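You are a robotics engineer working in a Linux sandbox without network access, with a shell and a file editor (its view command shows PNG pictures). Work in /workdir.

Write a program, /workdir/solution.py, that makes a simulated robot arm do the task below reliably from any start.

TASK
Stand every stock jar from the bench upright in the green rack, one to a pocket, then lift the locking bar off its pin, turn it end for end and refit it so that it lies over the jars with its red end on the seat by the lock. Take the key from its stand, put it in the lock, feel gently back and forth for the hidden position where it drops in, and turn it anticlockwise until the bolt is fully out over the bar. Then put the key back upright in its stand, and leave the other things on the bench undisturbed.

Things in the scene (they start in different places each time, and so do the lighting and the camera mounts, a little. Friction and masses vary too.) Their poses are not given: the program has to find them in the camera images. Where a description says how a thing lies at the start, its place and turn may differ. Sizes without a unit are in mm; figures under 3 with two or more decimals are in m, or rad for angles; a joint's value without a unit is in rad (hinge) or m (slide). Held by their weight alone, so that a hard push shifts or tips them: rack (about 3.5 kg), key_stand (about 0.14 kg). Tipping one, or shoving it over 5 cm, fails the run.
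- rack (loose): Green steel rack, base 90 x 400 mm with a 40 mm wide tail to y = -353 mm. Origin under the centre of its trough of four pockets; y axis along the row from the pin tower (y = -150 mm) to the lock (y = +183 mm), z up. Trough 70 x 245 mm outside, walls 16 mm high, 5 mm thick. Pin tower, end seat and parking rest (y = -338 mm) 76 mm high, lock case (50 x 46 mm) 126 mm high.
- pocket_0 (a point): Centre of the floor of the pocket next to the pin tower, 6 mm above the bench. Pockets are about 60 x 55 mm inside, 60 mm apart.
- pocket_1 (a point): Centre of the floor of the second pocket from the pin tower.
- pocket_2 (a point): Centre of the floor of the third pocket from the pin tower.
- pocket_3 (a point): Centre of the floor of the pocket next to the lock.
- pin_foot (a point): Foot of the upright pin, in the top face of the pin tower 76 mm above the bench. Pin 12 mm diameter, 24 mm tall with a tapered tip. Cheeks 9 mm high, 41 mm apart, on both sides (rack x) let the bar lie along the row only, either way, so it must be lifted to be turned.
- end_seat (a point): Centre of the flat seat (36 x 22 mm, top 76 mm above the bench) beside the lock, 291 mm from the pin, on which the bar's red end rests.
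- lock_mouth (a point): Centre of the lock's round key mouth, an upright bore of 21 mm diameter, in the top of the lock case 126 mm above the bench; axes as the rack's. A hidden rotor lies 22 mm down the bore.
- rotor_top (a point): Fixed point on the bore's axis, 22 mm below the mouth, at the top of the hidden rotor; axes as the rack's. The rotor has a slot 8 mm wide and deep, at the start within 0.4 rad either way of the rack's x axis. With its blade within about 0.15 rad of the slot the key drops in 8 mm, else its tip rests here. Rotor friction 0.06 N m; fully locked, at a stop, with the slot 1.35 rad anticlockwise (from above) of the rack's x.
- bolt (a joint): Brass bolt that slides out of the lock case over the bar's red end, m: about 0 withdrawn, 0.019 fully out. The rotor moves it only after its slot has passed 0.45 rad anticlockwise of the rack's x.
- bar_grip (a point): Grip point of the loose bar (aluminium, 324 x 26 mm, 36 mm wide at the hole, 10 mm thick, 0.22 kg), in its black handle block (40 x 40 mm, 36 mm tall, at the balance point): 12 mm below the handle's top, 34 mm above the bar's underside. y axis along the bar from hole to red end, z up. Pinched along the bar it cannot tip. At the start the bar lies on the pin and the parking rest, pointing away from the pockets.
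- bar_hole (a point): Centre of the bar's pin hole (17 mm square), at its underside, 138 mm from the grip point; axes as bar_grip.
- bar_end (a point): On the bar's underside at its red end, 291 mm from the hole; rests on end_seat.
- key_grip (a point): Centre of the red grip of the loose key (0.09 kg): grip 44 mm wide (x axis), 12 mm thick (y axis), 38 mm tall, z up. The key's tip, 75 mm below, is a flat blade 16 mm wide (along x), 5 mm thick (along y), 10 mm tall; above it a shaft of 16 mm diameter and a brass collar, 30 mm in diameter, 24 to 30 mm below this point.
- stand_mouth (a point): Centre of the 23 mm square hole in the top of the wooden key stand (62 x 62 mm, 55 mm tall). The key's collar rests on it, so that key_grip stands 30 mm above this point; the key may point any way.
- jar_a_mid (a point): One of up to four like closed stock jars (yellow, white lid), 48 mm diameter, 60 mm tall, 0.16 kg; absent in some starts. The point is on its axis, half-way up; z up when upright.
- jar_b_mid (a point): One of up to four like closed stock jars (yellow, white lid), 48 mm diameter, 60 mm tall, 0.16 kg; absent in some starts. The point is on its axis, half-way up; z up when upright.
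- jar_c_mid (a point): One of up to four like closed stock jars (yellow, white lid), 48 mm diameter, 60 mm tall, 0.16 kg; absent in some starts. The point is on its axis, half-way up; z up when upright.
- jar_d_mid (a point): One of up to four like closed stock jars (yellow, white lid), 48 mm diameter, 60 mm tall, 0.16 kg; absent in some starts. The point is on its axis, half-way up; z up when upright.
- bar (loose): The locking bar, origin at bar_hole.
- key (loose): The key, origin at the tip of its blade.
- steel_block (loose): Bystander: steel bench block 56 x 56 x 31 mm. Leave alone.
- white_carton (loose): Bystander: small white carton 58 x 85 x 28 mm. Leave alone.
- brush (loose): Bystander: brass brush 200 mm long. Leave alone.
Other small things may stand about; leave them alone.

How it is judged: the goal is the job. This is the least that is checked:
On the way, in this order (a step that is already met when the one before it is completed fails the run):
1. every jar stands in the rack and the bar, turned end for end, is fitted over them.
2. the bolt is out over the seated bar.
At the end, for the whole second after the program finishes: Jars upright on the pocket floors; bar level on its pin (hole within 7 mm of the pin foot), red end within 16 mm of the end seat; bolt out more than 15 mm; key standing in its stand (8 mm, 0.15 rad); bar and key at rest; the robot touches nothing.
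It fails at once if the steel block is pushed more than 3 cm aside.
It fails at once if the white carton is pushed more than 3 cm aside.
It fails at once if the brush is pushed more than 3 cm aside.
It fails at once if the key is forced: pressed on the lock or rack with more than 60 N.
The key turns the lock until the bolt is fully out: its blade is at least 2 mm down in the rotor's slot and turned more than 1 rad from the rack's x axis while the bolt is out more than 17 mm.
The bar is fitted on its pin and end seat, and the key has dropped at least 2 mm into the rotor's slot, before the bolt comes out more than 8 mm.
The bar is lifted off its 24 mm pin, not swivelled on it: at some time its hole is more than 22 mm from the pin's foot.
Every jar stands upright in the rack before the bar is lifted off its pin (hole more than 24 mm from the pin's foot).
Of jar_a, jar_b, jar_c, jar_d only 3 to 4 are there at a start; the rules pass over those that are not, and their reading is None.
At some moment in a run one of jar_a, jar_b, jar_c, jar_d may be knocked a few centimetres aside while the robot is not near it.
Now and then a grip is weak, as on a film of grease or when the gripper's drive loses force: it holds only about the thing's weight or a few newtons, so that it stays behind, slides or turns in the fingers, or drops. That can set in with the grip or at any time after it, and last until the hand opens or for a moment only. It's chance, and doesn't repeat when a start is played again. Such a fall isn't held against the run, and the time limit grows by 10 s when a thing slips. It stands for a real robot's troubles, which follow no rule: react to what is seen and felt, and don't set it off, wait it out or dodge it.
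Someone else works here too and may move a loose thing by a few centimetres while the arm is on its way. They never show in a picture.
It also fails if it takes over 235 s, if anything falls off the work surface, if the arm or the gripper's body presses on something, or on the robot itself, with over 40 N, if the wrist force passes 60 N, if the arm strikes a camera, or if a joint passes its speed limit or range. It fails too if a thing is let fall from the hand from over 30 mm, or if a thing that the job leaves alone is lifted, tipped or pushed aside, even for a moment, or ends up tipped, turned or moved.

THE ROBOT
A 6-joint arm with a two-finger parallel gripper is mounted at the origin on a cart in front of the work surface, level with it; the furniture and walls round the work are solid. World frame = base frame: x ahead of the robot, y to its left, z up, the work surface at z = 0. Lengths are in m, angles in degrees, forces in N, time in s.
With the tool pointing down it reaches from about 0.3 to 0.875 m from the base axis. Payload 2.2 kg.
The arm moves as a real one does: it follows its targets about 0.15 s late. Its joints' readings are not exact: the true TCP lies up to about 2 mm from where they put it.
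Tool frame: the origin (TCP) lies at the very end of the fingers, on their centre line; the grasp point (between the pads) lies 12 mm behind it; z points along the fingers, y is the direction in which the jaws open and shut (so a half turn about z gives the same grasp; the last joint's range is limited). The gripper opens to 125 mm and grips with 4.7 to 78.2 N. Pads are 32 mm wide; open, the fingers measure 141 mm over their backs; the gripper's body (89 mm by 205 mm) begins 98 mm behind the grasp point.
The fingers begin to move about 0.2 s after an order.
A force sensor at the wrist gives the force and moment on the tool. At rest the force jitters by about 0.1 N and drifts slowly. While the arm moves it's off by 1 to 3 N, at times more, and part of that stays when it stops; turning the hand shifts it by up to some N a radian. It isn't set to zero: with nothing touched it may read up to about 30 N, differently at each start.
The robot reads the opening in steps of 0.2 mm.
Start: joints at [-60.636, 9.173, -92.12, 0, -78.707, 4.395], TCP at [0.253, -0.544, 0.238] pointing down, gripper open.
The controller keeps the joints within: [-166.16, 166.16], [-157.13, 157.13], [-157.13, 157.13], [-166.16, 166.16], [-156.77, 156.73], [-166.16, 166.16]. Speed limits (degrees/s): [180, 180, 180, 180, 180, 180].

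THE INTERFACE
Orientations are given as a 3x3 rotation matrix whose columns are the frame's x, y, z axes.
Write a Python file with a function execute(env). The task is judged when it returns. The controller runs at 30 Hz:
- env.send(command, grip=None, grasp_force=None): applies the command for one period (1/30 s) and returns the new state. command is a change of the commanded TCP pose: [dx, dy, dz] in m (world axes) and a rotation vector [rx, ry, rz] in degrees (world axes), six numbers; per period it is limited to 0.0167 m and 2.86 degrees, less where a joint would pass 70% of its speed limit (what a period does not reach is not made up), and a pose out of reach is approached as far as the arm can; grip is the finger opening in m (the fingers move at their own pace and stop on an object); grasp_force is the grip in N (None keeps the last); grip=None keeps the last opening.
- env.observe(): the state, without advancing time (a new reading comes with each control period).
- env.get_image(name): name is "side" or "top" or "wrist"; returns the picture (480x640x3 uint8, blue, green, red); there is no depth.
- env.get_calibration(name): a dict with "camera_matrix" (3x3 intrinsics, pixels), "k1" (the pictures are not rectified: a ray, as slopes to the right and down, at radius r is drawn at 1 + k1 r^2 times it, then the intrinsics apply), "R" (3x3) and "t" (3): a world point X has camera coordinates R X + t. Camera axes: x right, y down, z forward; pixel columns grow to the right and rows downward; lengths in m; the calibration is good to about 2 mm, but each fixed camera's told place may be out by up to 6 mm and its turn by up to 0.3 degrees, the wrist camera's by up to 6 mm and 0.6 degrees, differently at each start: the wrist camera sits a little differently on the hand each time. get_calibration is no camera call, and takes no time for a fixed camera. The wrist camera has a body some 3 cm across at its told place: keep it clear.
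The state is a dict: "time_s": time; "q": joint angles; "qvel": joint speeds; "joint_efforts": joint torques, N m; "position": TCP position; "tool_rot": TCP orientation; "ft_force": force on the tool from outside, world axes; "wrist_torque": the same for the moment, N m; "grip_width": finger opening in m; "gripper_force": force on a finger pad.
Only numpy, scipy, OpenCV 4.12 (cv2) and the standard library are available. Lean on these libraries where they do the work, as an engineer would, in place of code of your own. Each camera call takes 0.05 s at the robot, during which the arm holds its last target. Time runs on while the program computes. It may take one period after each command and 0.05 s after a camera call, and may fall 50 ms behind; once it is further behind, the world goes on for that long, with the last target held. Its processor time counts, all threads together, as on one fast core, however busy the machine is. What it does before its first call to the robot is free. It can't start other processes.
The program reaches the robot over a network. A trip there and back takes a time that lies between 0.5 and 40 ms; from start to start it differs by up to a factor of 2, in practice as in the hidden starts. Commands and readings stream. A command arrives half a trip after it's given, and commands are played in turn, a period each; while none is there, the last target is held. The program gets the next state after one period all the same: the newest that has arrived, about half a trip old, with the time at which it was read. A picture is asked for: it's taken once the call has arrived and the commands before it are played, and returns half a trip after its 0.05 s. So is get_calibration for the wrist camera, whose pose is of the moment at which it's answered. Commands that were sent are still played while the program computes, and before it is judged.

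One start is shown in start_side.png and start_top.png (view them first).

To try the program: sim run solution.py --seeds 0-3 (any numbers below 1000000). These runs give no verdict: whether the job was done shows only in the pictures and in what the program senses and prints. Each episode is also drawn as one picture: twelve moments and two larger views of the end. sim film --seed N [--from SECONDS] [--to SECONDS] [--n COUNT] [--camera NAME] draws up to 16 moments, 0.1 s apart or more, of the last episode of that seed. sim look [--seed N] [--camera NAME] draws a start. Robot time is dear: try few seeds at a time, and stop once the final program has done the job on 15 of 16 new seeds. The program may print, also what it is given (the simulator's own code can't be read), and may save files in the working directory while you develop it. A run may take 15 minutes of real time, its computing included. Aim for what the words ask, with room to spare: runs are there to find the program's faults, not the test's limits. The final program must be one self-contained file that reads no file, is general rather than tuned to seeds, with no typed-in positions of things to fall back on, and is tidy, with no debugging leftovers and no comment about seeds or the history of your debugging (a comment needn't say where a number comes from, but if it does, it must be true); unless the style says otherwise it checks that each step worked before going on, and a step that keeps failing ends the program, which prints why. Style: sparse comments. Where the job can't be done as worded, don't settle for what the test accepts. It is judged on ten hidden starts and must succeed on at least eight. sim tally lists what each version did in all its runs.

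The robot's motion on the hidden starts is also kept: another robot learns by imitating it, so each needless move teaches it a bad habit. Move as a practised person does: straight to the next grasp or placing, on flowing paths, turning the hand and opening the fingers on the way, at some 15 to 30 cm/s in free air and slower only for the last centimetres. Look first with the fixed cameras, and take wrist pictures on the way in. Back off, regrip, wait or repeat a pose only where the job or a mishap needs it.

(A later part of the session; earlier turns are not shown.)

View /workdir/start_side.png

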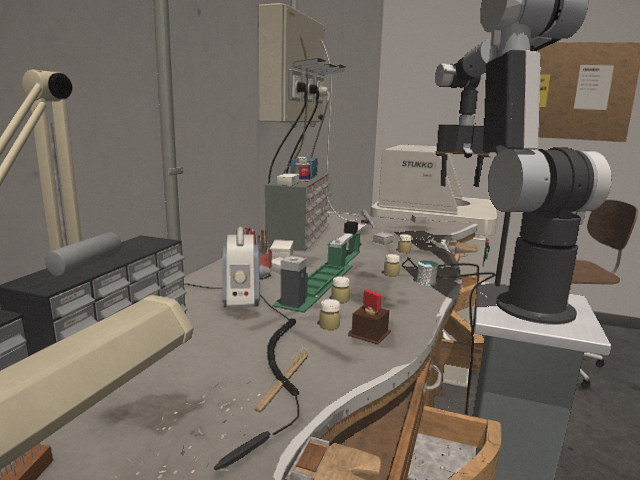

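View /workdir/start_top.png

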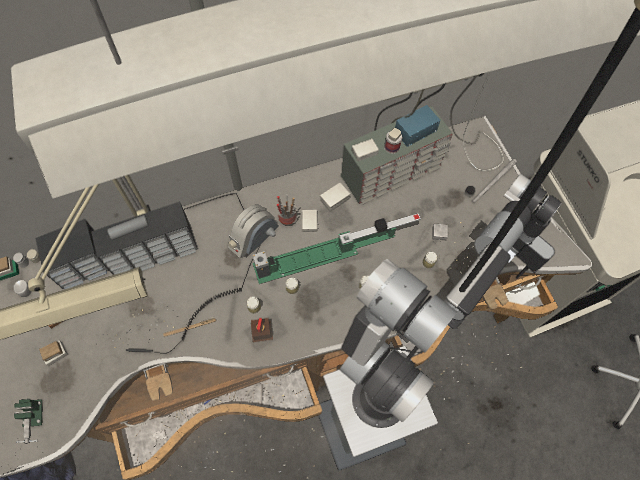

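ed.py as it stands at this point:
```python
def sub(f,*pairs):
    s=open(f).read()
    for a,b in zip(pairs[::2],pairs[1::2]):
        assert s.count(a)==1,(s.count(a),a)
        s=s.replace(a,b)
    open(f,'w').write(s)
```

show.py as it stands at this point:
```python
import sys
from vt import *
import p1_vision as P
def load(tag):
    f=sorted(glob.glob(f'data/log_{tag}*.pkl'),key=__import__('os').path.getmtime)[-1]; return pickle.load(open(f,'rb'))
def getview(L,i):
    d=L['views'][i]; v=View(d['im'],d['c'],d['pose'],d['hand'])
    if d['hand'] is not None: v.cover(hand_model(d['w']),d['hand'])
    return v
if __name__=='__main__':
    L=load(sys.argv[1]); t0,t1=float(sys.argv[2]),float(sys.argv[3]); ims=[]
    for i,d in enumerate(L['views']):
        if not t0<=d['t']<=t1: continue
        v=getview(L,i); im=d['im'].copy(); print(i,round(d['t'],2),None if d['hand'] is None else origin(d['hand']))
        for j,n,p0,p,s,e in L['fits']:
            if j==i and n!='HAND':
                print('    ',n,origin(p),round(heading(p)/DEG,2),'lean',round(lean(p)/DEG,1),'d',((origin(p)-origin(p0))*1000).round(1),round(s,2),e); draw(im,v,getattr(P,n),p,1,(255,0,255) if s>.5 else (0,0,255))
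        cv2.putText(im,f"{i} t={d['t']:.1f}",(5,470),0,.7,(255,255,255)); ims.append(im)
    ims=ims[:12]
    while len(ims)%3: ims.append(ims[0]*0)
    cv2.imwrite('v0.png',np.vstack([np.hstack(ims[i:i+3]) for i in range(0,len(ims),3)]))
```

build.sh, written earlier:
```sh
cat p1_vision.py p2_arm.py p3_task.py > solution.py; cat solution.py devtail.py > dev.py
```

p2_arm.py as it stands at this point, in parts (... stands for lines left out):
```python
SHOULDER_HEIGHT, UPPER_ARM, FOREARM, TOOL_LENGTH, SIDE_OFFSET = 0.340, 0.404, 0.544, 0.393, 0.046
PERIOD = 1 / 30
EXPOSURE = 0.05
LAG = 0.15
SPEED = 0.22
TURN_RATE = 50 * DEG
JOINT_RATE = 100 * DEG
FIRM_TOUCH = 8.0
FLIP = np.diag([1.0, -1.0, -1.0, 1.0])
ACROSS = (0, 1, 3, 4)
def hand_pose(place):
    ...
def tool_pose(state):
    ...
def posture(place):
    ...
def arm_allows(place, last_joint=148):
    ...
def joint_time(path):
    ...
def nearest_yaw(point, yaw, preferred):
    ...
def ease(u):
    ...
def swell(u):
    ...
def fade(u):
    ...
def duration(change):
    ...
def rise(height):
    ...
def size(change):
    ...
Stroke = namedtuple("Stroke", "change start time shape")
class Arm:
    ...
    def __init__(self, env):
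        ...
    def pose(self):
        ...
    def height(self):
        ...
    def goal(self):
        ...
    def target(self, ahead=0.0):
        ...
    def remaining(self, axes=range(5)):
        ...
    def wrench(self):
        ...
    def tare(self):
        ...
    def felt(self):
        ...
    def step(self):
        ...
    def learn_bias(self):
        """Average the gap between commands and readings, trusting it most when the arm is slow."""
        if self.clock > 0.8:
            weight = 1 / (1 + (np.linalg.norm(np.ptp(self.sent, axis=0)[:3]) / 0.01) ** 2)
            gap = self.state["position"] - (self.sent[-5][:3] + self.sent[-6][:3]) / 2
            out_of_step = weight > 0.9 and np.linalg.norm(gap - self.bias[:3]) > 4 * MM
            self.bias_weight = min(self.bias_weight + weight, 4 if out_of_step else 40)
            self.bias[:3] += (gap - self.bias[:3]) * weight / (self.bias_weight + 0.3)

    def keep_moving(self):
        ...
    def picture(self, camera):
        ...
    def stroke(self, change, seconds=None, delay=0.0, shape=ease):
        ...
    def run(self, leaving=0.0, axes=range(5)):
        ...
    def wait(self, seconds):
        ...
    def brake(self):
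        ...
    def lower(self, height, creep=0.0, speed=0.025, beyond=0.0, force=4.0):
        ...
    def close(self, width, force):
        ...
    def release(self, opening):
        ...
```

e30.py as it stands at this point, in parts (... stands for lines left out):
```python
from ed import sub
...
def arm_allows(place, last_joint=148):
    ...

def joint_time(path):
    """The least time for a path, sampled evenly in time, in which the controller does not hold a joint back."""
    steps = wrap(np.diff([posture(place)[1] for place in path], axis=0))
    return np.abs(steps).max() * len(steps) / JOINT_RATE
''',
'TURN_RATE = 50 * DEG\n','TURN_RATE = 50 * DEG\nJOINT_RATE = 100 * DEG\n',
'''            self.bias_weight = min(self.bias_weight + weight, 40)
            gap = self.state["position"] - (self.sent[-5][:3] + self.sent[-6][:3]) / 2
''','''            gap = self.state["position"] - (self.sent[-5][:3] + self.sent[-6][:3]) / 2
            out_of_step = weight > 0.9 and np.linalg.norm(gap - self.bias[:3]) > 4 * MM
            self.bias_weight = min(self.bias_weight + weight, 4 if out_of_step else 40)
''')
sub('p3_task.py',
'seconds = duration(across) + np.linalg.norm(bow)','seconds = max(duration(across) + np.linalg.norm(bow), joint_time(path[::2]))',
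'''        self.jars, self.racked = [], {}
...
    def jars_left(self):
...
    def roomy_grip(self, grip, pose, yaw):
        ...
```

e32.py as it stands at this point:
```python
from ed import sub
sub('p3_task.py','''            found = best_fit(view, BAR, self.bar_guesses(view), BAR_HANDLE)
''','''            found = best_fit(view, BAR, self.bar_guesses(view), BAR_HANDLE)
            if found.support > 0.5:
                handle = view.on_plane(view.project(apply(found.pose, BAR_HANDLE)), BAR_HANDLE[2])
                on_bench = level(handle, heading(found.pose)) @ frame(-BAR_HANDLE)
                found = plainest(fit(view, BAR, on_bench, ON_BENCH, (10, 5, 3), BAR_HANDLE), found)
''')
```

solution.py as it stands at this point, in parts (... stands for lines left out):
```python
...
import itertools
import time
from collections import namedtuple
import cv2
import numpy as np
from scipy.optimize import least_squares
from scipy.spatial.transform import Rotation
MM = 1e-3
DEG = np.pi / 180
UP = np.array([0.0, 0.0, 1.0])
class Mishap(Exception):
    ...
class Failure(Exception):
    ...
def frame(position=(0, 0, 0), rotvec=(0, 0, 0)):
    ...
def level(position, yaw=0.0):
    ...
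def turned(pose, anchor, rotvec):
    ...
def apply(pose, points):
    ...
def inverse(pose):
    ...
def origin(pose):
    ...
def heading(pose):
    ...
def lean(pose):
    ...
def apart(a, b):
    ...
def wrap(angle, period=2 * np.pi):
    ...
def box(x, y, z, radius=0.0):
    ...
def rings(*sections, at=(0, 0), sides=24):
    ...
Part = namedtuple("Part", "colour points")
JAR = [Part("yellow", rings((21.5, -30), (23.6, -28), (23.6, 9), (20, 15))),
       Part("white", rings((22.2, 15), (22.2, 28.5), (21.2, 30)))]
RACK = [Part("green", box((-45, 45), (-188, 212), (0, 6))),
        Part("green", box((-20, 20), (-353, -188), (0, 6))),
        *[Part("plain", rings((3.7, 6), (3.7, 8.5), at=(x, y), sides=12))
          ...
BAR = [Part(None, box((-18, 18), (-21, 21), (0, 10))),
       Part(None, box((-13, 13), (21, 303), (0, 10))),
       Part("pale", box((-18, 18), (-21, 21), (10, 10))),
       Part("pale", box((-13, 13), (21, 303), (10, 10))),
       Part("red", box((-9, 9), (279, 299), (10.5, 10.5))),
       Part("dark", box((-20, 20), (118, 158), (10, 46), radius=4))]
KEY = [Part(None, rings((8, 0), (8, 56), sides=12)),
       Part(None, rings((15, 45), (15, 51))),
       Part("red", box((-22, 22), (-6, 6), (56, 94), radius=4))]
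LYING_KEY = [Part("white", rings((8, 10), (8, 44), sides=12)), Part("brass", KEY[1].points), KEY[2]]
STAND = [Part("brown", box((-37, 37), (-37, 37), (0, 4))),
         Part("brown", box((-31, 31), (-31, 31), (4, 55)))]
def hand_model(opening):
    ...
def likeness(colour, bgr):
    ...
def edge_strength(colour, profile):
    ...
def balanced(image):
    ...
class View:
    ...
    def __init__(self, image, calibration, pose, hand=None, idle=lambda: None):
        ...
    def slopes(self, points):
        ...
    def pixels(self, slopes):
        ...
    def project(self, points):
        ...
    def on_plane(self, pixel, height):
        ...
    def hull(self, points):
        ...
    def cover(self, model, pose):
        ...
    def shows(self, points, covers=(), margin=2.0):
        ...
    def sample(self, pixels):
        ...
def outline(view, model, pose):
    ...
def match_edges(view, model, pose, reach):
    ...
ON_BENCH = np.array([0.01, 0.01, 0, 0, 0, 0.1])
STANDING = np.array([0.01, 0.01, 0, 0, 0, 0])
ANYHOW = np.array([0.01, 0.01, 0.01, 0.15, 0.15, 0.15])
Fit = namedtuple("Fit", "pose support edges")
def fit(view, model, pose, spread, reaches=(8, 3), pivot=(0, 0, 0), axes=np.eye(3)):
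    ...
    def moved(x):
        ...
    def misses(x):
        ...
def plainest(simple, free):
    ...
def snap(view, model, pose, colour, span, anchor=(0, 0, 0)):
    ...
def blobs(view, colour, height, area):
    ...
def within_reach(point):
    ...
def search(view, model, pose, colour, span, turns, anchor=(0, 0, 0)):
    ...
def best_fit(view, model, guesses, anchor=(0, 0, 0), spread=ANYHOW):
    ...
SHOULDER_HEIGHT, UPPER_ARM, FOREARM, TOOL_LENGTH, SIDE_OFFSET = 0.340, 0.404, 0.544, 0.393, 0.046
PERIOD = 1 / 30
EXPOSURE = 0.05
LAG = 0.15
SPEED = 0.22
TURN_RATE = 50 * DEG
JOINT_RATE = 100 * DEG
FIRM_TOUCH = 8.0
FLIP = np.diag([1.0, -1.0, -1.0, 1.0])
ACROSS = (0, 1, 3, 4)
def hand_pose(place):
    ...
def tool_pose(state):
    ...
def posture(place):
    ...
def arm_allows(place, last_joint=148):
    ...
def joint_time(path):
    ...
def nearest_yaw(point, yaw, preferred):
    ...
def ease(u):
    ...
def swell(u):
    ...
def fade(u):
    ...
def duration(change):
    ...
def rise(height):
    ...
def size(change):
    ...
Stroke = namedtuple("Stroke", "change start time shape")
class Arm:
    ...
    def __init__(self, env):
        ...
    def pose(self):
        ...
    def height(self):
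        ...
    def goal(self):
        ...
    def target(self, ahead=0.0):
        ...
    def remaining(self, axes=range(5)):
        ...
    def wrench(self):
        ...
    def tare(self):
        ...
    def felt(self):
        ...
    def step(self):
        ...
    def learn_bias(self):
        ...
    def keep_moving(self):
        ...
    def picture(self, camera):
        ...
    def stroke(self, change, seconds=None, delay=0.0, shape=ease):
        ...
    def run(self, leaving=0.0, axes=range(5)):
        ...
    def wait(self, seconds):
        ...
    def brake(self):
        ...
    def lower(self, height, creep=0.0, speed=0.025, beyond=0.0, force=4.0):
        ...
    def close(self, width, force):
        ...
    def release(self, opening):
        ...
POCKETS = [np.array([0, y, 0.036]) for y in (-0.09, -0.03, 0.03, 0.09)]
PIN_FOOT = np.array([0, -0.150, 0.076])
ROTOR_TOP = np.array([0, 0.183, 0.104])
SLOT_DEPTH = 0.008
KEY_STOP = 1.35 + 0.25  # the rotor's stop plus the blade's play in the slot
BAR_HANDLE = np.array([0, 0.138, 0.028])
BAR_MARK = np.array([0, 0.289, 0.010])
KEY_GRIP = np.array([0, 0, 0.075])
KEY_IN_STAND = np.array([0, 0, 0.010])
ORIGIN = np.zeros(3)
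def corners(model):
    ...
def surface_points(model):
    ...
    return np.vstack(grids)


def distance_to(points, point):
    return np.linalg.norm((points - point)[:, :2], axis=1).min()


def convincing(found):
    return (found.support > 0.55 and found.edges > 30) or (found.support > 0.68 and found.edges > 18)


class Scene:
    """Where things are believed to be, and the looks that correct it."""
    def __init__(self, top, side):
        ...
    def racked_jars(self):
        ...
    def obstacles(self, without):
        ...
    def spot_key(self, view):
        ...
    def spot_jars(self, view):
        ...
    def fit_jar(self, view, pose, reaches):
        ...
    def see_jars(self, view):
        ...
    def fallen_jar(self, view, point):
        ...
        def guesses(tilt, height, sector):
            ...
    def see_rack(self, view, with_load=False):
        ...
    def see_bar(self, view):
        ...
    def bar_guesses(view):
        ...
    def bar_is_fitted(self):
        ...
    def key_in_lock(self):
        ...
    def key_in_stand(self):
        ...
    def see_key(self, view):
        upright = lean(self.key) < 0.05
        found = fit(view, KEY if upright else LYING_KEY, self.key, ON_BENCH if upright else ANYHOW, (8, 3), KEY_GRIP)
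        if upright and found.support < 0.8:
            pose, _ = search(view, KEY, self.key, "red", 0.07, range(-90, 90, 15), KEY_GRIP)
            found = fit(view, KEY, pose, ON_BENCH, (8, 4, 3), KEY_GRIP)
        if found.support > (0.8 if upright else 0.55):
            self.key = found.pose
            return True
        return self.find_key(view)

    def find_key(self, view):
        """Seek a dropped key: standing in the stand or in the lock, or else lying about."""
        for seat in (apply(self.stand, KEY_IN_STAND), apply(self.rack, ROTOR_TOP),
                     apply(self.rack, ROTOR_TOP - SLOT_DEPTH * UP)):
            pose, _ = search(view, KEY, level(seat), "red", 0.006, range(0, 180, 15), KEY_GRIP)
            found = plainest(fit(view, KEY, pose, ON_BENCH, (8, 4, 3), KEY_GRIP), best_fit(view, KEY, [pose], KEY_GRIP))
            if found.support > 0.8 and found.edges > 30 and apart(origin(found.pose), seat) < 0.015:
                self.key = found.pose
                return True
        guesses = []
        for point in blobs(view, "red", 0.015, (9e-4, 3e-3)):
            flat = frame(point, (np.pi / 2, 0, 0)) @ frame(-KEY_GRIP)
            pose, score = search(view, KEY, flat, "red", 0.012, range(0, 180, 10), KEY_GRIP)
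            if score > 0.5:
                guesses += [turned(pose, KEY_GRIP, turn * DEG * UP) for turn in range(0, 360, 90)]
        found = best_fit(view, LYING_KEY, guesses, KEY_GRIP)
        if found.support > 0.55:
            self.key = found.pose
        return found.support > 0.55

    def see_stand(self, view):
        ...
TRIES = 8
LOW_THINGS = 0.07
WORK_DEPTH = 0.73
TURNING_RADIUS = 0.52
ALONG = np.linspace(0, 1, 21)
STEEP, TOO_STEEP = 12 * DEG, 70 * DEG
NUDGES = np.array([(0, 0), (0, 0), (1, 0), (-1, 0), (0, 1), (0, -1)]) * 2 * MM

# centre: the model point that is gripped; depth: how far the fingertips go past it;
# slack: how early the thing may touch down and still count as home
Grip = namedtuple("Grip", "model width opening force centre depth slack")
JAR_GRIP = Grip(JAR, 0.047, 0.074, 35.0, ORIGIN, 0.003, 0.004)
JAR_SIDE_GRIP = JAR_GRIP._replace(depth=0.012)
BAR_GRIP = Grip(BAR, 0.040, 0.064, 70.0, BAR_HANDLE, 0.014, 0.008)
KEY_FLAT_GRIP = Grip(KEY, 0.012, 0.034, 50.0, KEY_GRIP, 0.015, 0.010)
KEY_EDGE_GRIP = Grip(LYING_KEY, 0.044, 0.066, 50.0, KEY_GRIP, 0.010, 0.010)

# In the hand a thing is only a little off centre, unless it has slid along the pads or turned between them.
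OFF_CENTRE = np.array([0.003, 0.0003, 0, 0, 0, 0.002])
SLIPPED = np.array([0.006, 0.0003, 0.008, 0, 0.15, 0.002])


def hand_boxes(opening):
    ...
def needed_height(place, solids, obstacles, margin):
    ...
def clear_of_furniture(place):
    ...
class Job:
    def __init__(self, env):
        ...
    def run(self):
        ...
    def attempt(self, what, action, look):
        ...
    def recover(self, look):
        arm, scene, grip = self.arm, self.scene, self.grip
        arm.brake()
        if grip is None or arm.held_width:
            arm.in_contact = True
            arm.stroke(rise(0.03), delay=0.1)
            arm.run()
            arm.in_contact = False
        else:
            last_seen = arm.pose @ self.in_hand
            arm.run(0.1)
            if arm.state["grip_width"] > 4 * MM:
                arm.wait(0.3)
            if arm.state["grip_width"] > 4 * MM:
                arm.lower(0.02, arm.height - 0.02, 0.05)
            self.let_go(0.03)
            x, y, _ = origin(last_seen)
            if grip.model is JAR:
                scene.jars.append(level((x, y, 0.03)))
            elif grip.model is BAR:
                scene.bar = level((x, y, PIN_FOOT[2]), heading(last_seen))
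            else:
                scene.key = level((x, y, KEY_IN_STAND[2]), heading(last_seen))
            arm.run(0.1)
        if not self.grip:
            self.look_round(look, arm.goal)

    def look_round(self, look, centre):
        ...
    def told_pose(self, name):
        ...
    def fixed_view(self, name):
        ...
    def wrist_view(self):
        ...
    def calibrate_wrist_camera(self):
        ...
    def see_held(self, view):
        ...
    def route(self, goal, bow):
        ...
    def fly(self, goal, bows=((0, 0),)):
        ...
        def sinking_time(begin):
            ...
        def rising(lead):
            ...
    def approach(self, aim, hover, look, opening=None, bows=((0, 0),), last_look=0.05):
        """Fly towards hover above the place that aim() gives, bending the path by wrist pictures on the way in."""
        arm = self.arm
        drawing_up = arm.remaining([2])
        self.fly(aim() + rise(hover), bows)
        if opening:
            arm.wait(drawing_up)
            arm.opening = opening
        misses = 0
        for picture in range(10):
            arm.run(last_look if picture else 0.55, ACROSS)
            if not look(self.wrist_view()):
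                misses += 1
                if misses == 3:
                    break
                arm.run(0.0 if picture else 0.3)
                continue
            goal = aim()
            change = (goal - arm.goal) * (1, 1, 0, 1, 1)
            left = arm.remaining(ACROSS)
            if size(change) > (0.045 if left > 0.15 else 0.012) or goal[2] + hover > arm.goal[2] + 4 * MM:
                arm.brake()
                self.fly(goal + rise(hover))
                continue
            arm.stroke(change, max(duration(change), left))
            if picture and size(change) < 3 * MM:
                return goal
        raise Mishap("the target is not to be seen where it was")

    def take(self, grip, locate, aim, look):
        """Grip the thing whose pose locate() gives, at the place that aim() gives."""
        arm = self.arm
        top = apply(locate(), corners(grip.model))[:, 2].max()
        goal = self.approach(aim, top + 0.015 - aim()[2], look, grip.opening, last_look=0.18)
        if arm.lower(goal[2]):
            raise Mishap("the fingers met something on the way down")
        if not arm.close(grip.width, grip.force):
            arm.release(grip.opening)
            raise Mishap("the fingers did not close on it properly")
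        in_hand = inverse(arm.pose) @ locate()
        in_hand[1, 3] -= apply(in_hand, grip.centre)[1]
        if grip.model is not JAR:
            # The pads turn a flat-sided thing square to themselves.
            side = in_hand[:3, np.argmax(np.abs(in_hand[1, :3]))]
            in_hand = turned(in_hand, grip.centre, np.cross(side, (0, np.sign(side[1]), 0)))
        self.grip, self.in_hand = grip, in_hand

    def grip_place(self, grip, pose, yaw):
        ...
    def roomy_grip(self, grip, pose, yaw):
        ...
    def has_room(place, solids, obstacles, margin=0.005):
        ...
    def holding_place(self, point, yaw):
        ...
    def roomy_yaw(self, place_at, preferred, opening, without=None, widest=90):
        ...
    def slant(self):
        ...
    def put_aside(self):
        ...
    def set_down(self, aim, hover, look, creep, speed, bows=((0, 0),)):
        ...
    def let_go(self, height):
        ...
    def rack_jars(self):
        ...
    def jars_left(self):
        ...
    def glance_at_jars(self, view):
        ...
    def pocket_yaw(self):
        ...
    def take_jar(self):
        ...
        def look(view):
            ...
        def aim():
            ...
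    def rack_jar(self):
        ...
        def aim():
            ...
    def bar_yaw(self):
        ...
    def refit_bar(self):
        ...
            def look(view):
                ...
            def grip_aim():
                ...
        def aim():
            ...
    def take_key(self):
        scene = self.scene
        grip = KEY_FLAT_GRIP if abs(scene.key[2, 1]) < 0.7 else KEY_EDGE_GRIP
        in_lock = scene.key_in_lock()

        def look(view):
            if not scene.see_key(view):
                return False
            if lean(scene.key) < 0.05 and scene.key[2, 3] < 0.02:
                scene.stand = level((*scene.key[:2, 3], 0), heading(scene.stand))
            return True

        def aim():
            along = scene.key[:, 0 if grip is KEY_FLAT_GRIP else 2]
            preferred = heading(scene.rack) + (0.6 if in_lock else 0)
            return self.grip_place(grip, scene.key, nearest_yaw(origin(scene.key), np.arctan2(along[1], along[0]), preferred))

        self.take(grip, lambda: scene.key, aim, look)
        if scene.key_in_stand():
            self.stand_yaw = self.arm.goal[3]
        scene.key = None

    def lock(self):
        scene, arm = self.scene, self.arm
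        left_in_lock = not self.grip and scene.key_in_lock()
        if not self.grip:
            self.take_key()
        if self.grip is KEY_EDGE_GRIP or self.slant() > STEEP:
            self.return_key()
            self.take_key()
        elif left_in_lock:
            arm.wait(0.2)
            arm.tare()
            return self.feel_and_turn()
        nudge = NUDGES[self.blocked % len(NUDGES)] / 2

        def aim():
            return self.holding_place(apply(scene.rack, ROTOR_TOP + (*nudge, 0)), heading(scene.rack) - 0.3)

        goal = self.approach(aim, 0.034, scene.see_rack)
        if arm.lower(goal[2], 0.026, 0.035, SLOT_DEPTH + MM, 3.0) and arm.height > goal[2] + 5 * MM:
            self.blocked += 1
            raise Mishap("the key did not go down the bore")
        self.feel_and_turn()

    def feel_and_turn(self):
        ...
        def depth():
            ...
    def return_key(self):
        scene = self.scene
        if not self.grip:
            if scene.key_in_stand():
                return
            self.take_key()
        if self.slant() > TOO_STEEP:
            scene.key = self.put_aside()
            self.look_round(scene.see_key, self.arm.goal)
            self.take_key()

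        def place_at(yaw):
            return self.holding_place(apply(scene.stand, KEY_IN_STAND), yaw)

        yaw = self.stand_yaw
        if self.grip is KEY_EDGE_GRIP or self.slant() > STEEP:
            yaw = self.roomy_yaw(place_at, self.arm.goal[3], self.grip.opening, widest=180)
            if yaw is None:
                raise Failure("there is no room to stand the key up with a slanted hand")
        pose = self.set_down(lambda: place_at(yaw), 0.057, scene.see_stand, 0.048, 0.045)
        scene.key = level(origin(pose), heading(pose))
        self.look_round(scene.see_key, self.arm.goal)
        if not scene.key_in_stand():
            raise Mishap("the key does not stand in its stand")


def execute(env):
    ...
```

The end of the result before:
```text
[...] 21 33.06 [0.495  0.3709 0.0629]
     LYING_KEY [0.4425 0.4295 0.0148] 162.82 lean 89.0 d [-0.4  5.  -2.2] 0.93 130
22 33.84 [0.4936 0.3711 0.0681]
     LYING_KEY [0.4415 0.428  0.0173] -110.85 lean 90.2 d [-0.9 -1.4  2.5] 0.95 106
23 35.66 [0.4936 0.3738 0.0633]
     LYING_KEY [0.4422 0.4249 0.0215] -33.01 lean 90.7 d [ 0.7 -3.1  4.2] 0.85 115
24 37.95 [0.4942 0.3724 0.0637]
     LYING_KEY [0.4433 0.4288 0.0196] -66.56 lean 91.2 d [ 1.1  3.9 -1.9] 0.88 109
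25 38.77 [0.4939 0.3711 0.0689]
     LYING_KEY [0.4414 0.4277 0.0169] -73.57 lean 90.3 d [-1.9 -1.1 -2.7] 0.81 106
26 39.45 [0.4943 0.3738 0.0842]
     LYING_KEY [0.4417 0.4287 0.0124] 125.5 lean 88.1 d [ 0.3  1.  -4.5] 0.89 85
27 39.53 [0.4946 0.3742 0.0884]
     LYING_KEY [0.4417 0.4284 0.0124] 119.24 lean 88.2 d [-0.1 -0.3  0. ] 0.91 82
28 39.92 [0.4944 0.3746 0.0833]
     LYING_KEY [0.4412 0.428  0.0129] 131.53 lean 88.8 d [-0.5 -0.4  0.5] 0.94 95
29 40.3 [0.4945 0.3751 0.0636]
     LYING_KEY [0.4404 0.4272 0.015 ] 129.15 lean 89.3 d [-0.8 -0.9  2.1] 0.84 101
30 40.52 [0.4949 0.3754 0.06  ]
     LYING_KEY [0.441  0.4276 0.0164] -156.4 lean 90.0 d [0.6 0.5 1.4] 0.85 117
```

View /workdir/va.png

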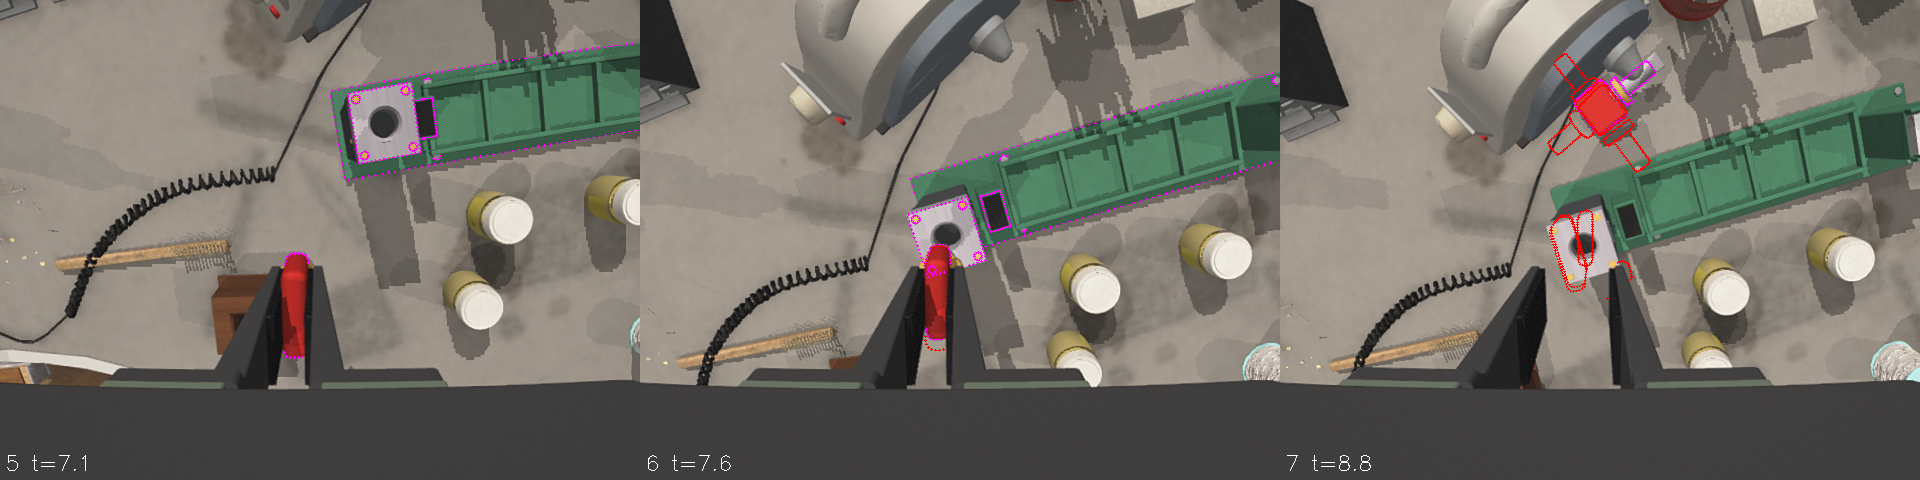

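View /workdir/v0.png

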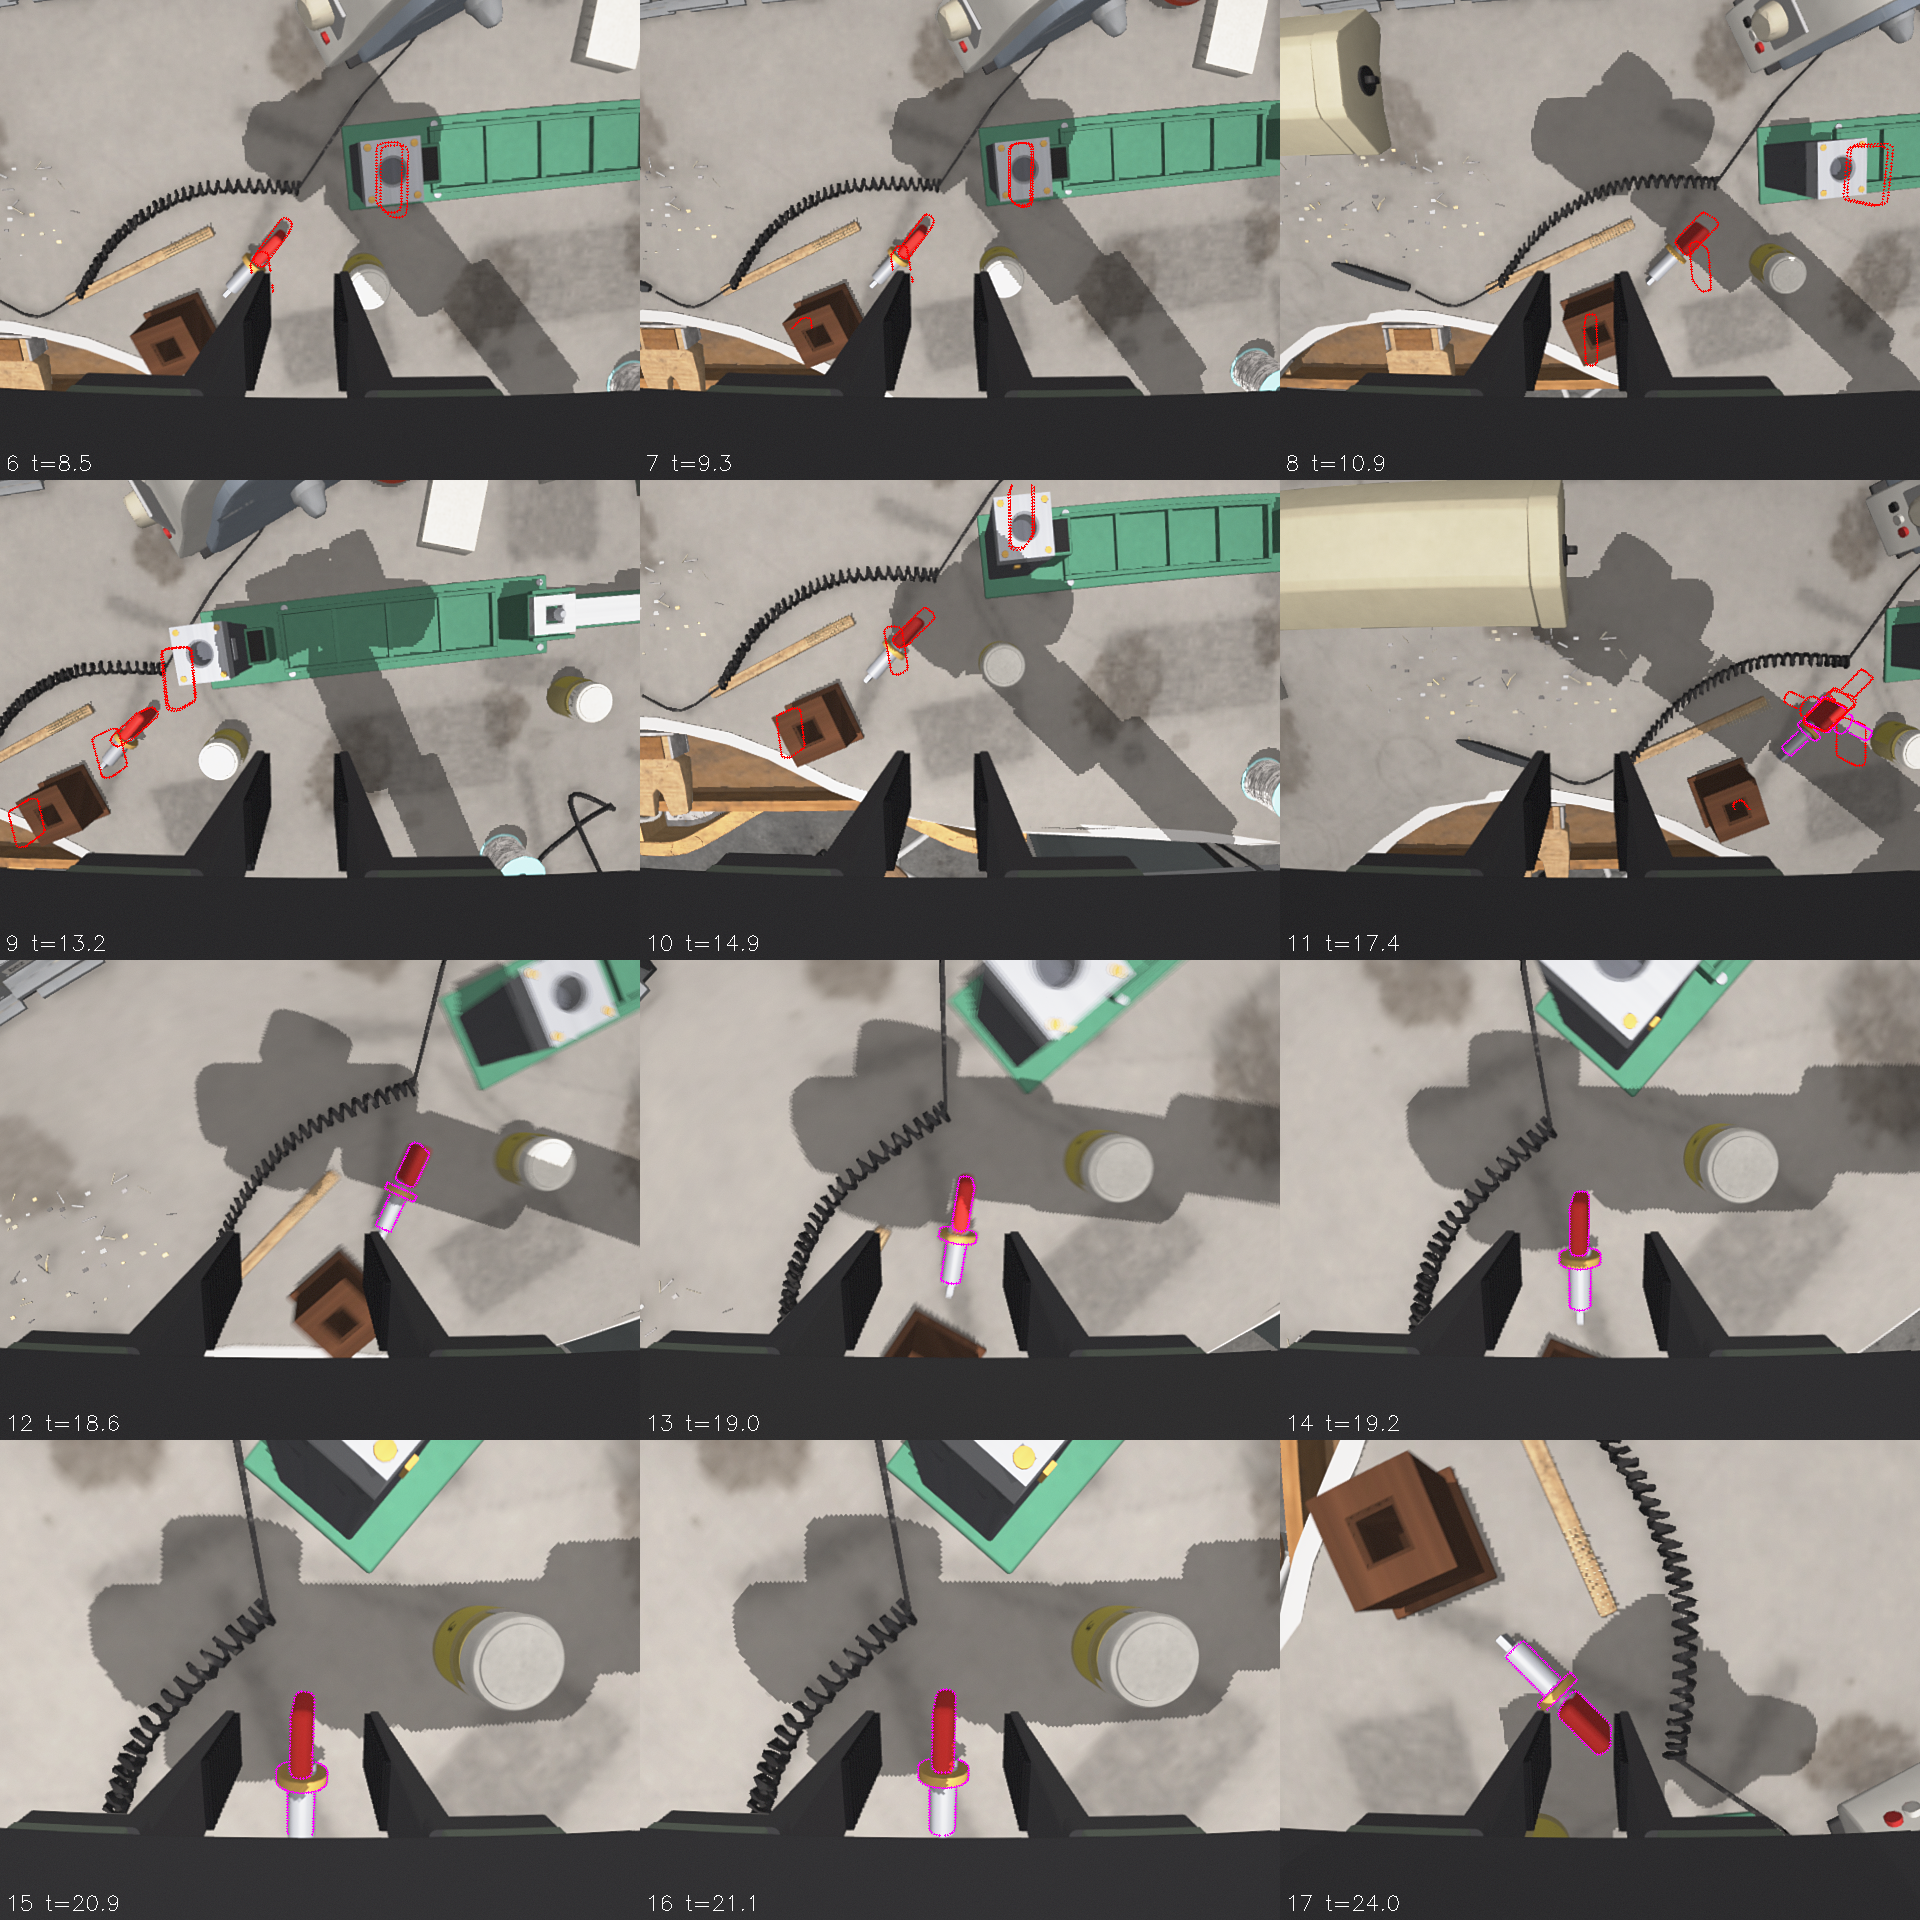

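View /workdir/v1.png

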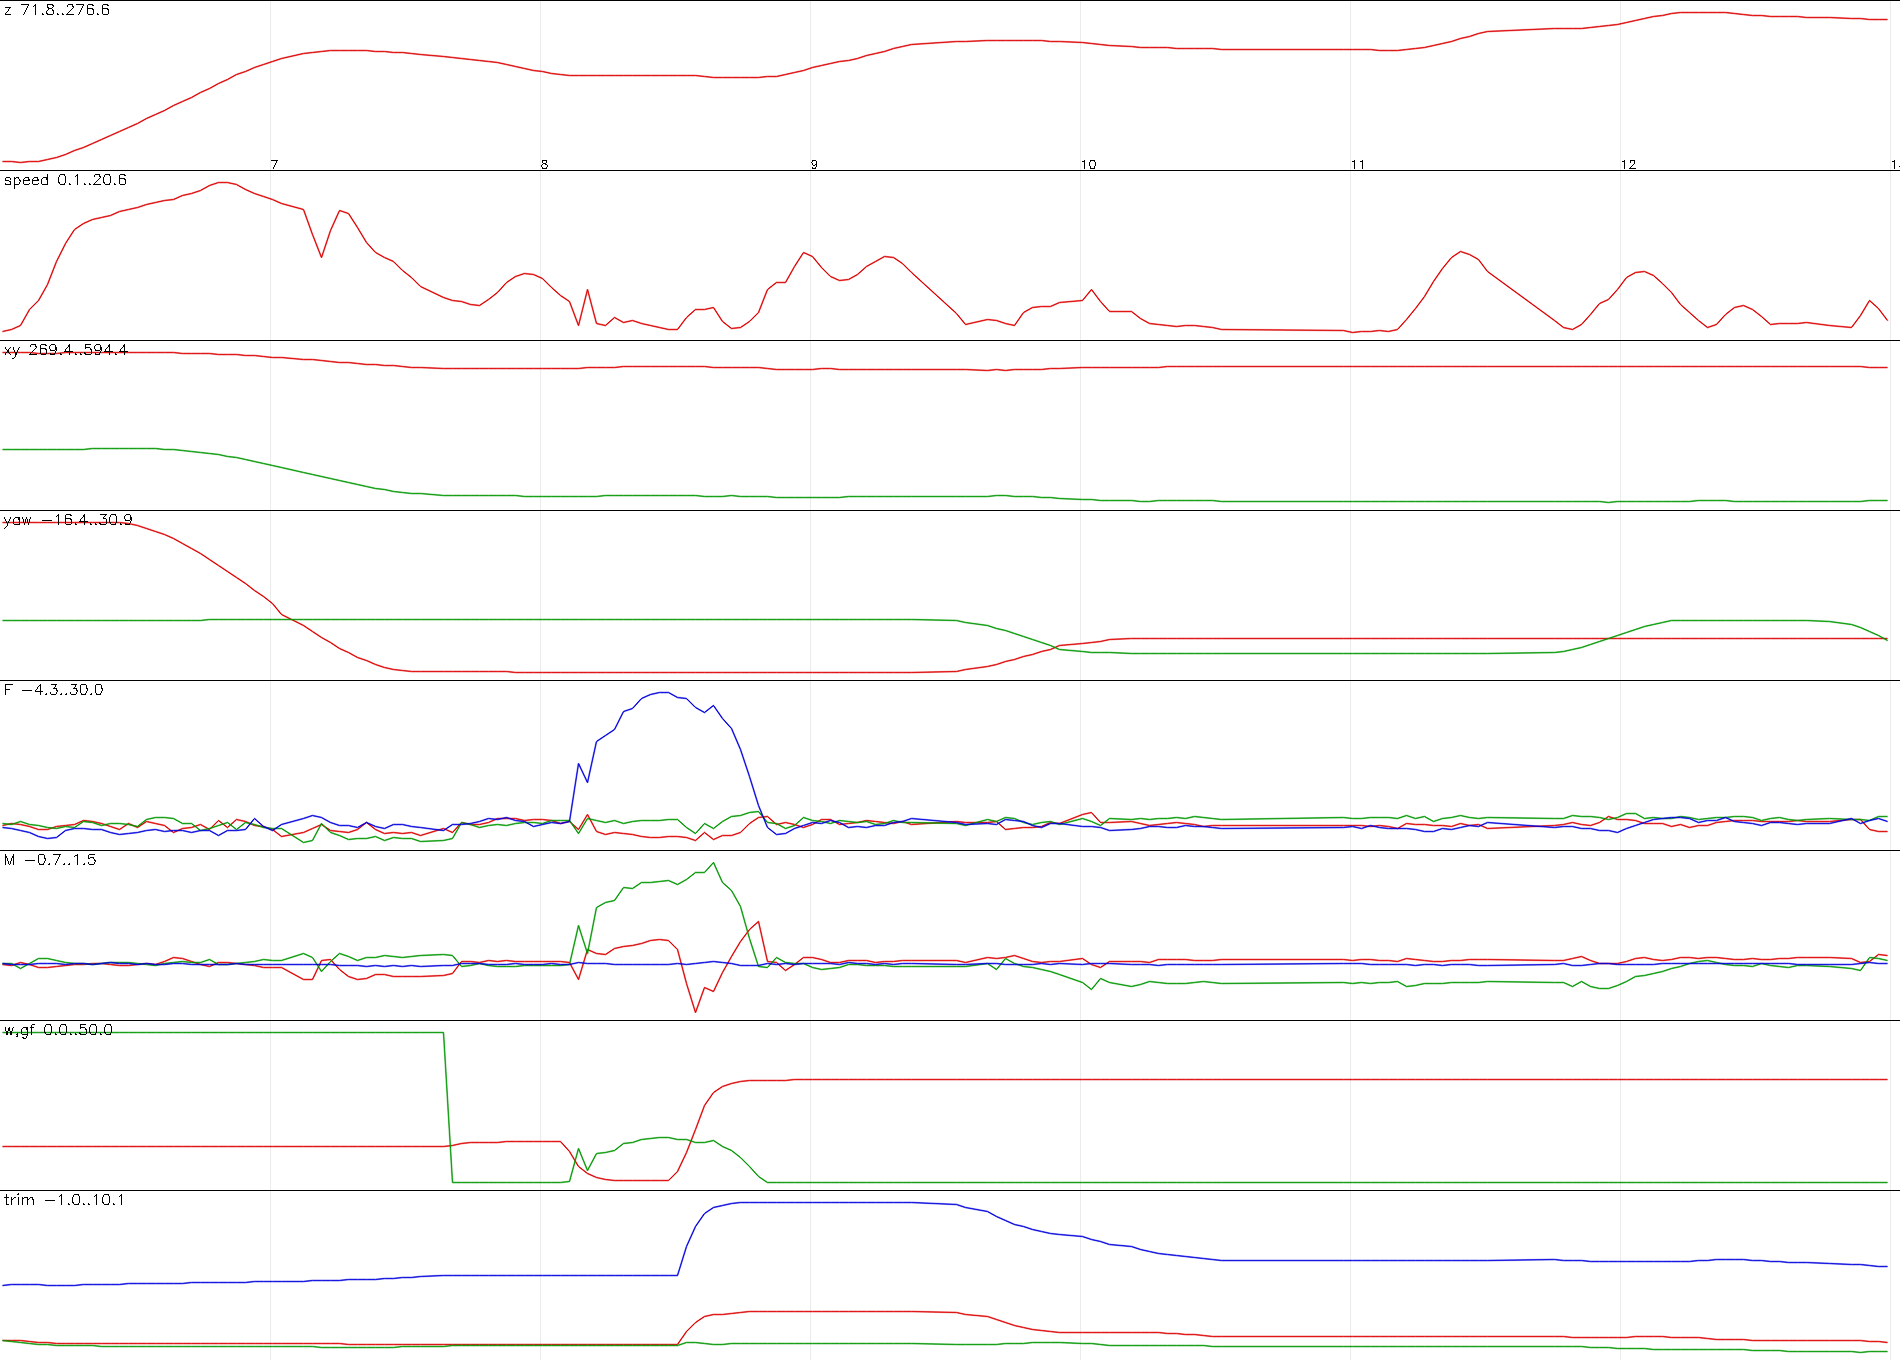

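```bash
cd /workdir && cat > e34.py <<'E'
from ed import sub
sub('p2_arm.py','''            gap = self.state["position"] - (self.sent[-5][:3] + self.sent[-6][:3]) / 2
            out_of_step = weight > 0.9 and np.linalg.norm(gap - self.bias[:3]) > 4 * MM
            self.bias_weight = min(self.bias_weight + weight, 4 if out_of_step else 40)
''','''            self.bias_weight = min(self.bias_weight + weight, 40)
            gap = self.state["position"] - (self.sent[-5][:3] + self.sent[-6][:3]) / 2
''')
sub('p3_task.py','''        arm.brake()
        if grip is None or''','''        arm.brake()
        arm.stroke(rise(max(0, arm.height - arm.goal[2])), 0.1)
        if grip is None or''',
'''def convincing(found):''','''def grounded(view, model, pose):
    """A pose slid along the line of sight to rest on the bench, if it nearly does."""
    points = apply(pose, corners(model))
    gap, middle = points[:, 2].min(), points.mean(0)
    return pose if gap > 0.012 else frame(view.on_plane(view.project(middle), middle[2] - gap) - middle) @ pose


def convincing(found):''',
'''            self.key = found.pose
            return True
        return self.find_key(view)''','''            self.key = found.pose if lean(found.pose) < 1 else grounded(view, KEY, found.pose)
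            return True
        return self.find_key(view)''',
'''        for point in blobs(view, "red", 0.015, (9e-4, 3e-3)):
            flat = frame(point, (np.pi / 2, 0, 0)) @ frame(-KEY_GRIP)
            pose, score = search(view, KEY, flat, "red", 0.012, range(0, 180, 10), KEY_GRIP)
            if score > 0.5:
                guesses += [turned(pose, KEY_GRIP, turn * DEG * UP) for turn in range(0, 360, 90)]
        found = best_fit(view, LYING_KEY, guesses, KEY_GRIP)
        if found.support > 0.55:
            self.key = found.pose
''','''        for point in blobs(view, "red", 0.02, (3e-4, 3e-3)):
            flat = frame(point, (np.pi / 2, 0, 0)) @ frame(-KEY_GRIP)
            pose, score = max((search(view, KEY, flat @ level(ORIGIN, roll * DEG), "red", 0.012, range(0, 180, 15),
                                      KEY_GRIP) for roll in (0, 50, 90, 130)), key=lambda trial: trial[1])
            if score > 0.6:
                guesses += [turned(pose, KEY_GRIP, turn * DEG * UP) for turn in range(0, 360, 90)]
        found = best_fit(view, LYING_KEY, guesses, KEY_GRIP)
        if found.support > 0.55:
            self.key = grounded(view, KEY, found.pose)
''',
'''# centre: the model point that is gripped; depth: how far the fingertips go past it;
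# slack: how early the thing may touch down and still count as home
Grip = namedtuple("Grip", "model width opening force centre depth slack")
''','''# centre: the model point that is gripped; depth: how far the fingertips go past it;
# slack: how early the thing may touch down and still count as home; flats: the model axes that may face the pads
Grip = namedtuple("Grip", "model width opening force centre depth slack flats")
''','0.003, 0.004)','0.003, 0.004, ())','0.014, 0.008)','0.014, 0.008, (0, 1))','0.015, 0.010)','0.015, 0.010, (1,))',
'''0.010, 0.010)
''','''0.010, 0.010, (0,))
KEY_ROLLED_GRIP = KEY_EDGE_GRIP._replace(width=0.012, flats=(1,))
''',
'''        if grip.model is not JAR:
            # The pads turn a flat-sided thing square to themselves.
            side = in_hand[:3, np.argmax(np.abs(in_hand[1, :3]))]
            in_hand = turned(in_hand, grip.centre, np.cross(side, (0, np.sign(side[1]), 0)))
''','''        if grip.flats:
            # The pads turn a flat-sided thing square to themselves.
            side = max((in_hand[:3, axis] for axis in grip.flats), key=lambda normal: abs(normal[1]))
            squaring, _ = Rotation.align_vectors([(0, np.copysign(1, side[1]), 0)], [side])
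            in_hand = turned(in_hand, grip.centre, squaring.as_rotvec())
''',
'''        grip = KEY_FLAT_GRIP if abs(scene.key[2, 1]) < 0.7 else KEY_EDGE_GRIP
''','''        grip = KEY_FLAT_GRIP
        if lean(scene.key) > 1:
            grip = KEY_EDGE_GRIP if abs(scene.key[2, 1]) > 0.9 else KEY_ROLLED_GRIP
''',
'''            return self.grip_place(grip, scene.key, nearest_yaw(origin(scene.key), np.arctan2(along[1], along[0]), preferred))
''','''            yaw = nearest_yaw(origin(scene.key), np.arctan2(along[1], along[0]), preferred)
            return self.grip_place(grip, scene.key, yaw)
''',
'''        if self.grip is KEY_EDGE_GRIP or self.slant() > STEEP:
            self.return_key()''','''        if self.grip is not KEY_FLAT_GRIP or self.slant() > STEEP:
            self.return_key()''',
'''        if self.grip is KEY_EDGE_GRIP or self.slant() > STEEP:
            yaw =''','''        if self.grip is not KEY_FLAT_GRIP or self.slant() > STEEP:
            yaw =''')
E
python3 e34.py; sh build.sh; cat > t10.py <<'E'
from show import *
import solution as S, time
class Sc(S.Scene):
    def __init__(s): s.stand=level((0.39,0.45,0)); s.rack=level((0.58,0.05,0))
for tag,ids in (('0.2149',(6,7,8,9,10,11)),('0.2162',(7,))):
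  L=load(tag)
  for i in ids:
    d=L['views'][i]; v=S.View(d['im'],d['c'],d['pose'],d['hand']); v.cover(S.hand_model(d['w']),d['hand'])
    s=Sc(); t=time.time(); ok=s.find_key(v); print(tag,i,ok,round(time.time()-t,2),(apply(s.key,S.KEY_GRIP),s.key[:3,2],s.key[2,1]) if ok else None)
E
python3 t10.py; sim run drop.py --seeds 26-27 2>&1 | tail -40
```

```text
0.2149 6 True 0.21 (array([0.494 , 0.3726, 0.0221]), array([ 0.7271, -0.6866, -0.0009]), np.float64(0.048028923473716))
0.2149 7 True 0.22 (array([0.4936, 0.3714, 0.022 ]), array([ 0.7294, -0.6841,  0.0003]), np.float64(0.013114479269926538))
0.2149 8 True 0.23 (array([0.4929, 0.3715, 0.0222]), array([ 0.71  , -0.7041, -0.0105]), np.float64(-0.007580687375246703))
0.2149 9 True 0.21 (array([0.4943, 0.372 , 0.0222]), array([ 0.7177, -0.6962,  0.0155]), np.float64(0.0051101522286831486))
0.2149 10 True 0.2 (array([0.4935, 0.3717, 0.0235]), array([ 0.6953, -0.7108, -0.1061]), np.float64(0.004311713618697166))
0.2149 11 True 0.22 (array([0.4923, 0.3712, 0.0222]), array([ 0.7085, -0.7056,  0.0126]), np.float64(-0.01607736184675717))
0.2162 7 True 0.25 (array([0.6918, 0.1952, 0.014 ]), array([-0.3719,  0.9274, -0.0395]), np.float64(0.9991368087669376))
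seed 26: ran (16.02 s, 0.3 s of it while the program computed)
  peaks (forces smoothed over 0.04 s; joint_speed as a share of its limit): {'wrist_N': 9.64, 'joint_speed': 0.39}
  printed:
    drop KEY_FLAT_GRIP 1 0.75
    [7.7] turning the lock: it slipped from the fingers
    [14.7] stopped: there is no room to stand the key up with a slanted hand
    jars {} bar [ 0. -0.  0.] key None
    log 0.2149_0.5676
seed 27: ran (22.23 s, 0.2 s of it while the program computed)
  peaks (forces smoothed over 0.04 s; joint_speed as a share of its limit): {'wrist_N': 12.75, 'joint_speed': 0.4}; upsets: ['jar_a was moved 32 mm at 2.3 s']
  printed:
    drop KEY_FLAT_GRIP 1 1.58
    [8.1] turning the lock: it slipped from the fingers
    [10.2] turning the lock: the hand bumped into something
    [16.3] lock: drop_depth 0.006 depth 0.008062648420396279 reached 1.6996246229087806 sweeps 1
    [20.9] done: jars racked, bar fitted, lock turned to its stop, key back in its stand
    jars {} bar [ 0. -0.  0.] key [-0.1  0.4 10. ]
    log 0.2028_0.5740
seed 26 drawn, picture: /workdir/pics/film_53_26.png
seed 27 drawn, picture: /workdir/pics/film_53_27.png
2 run
```

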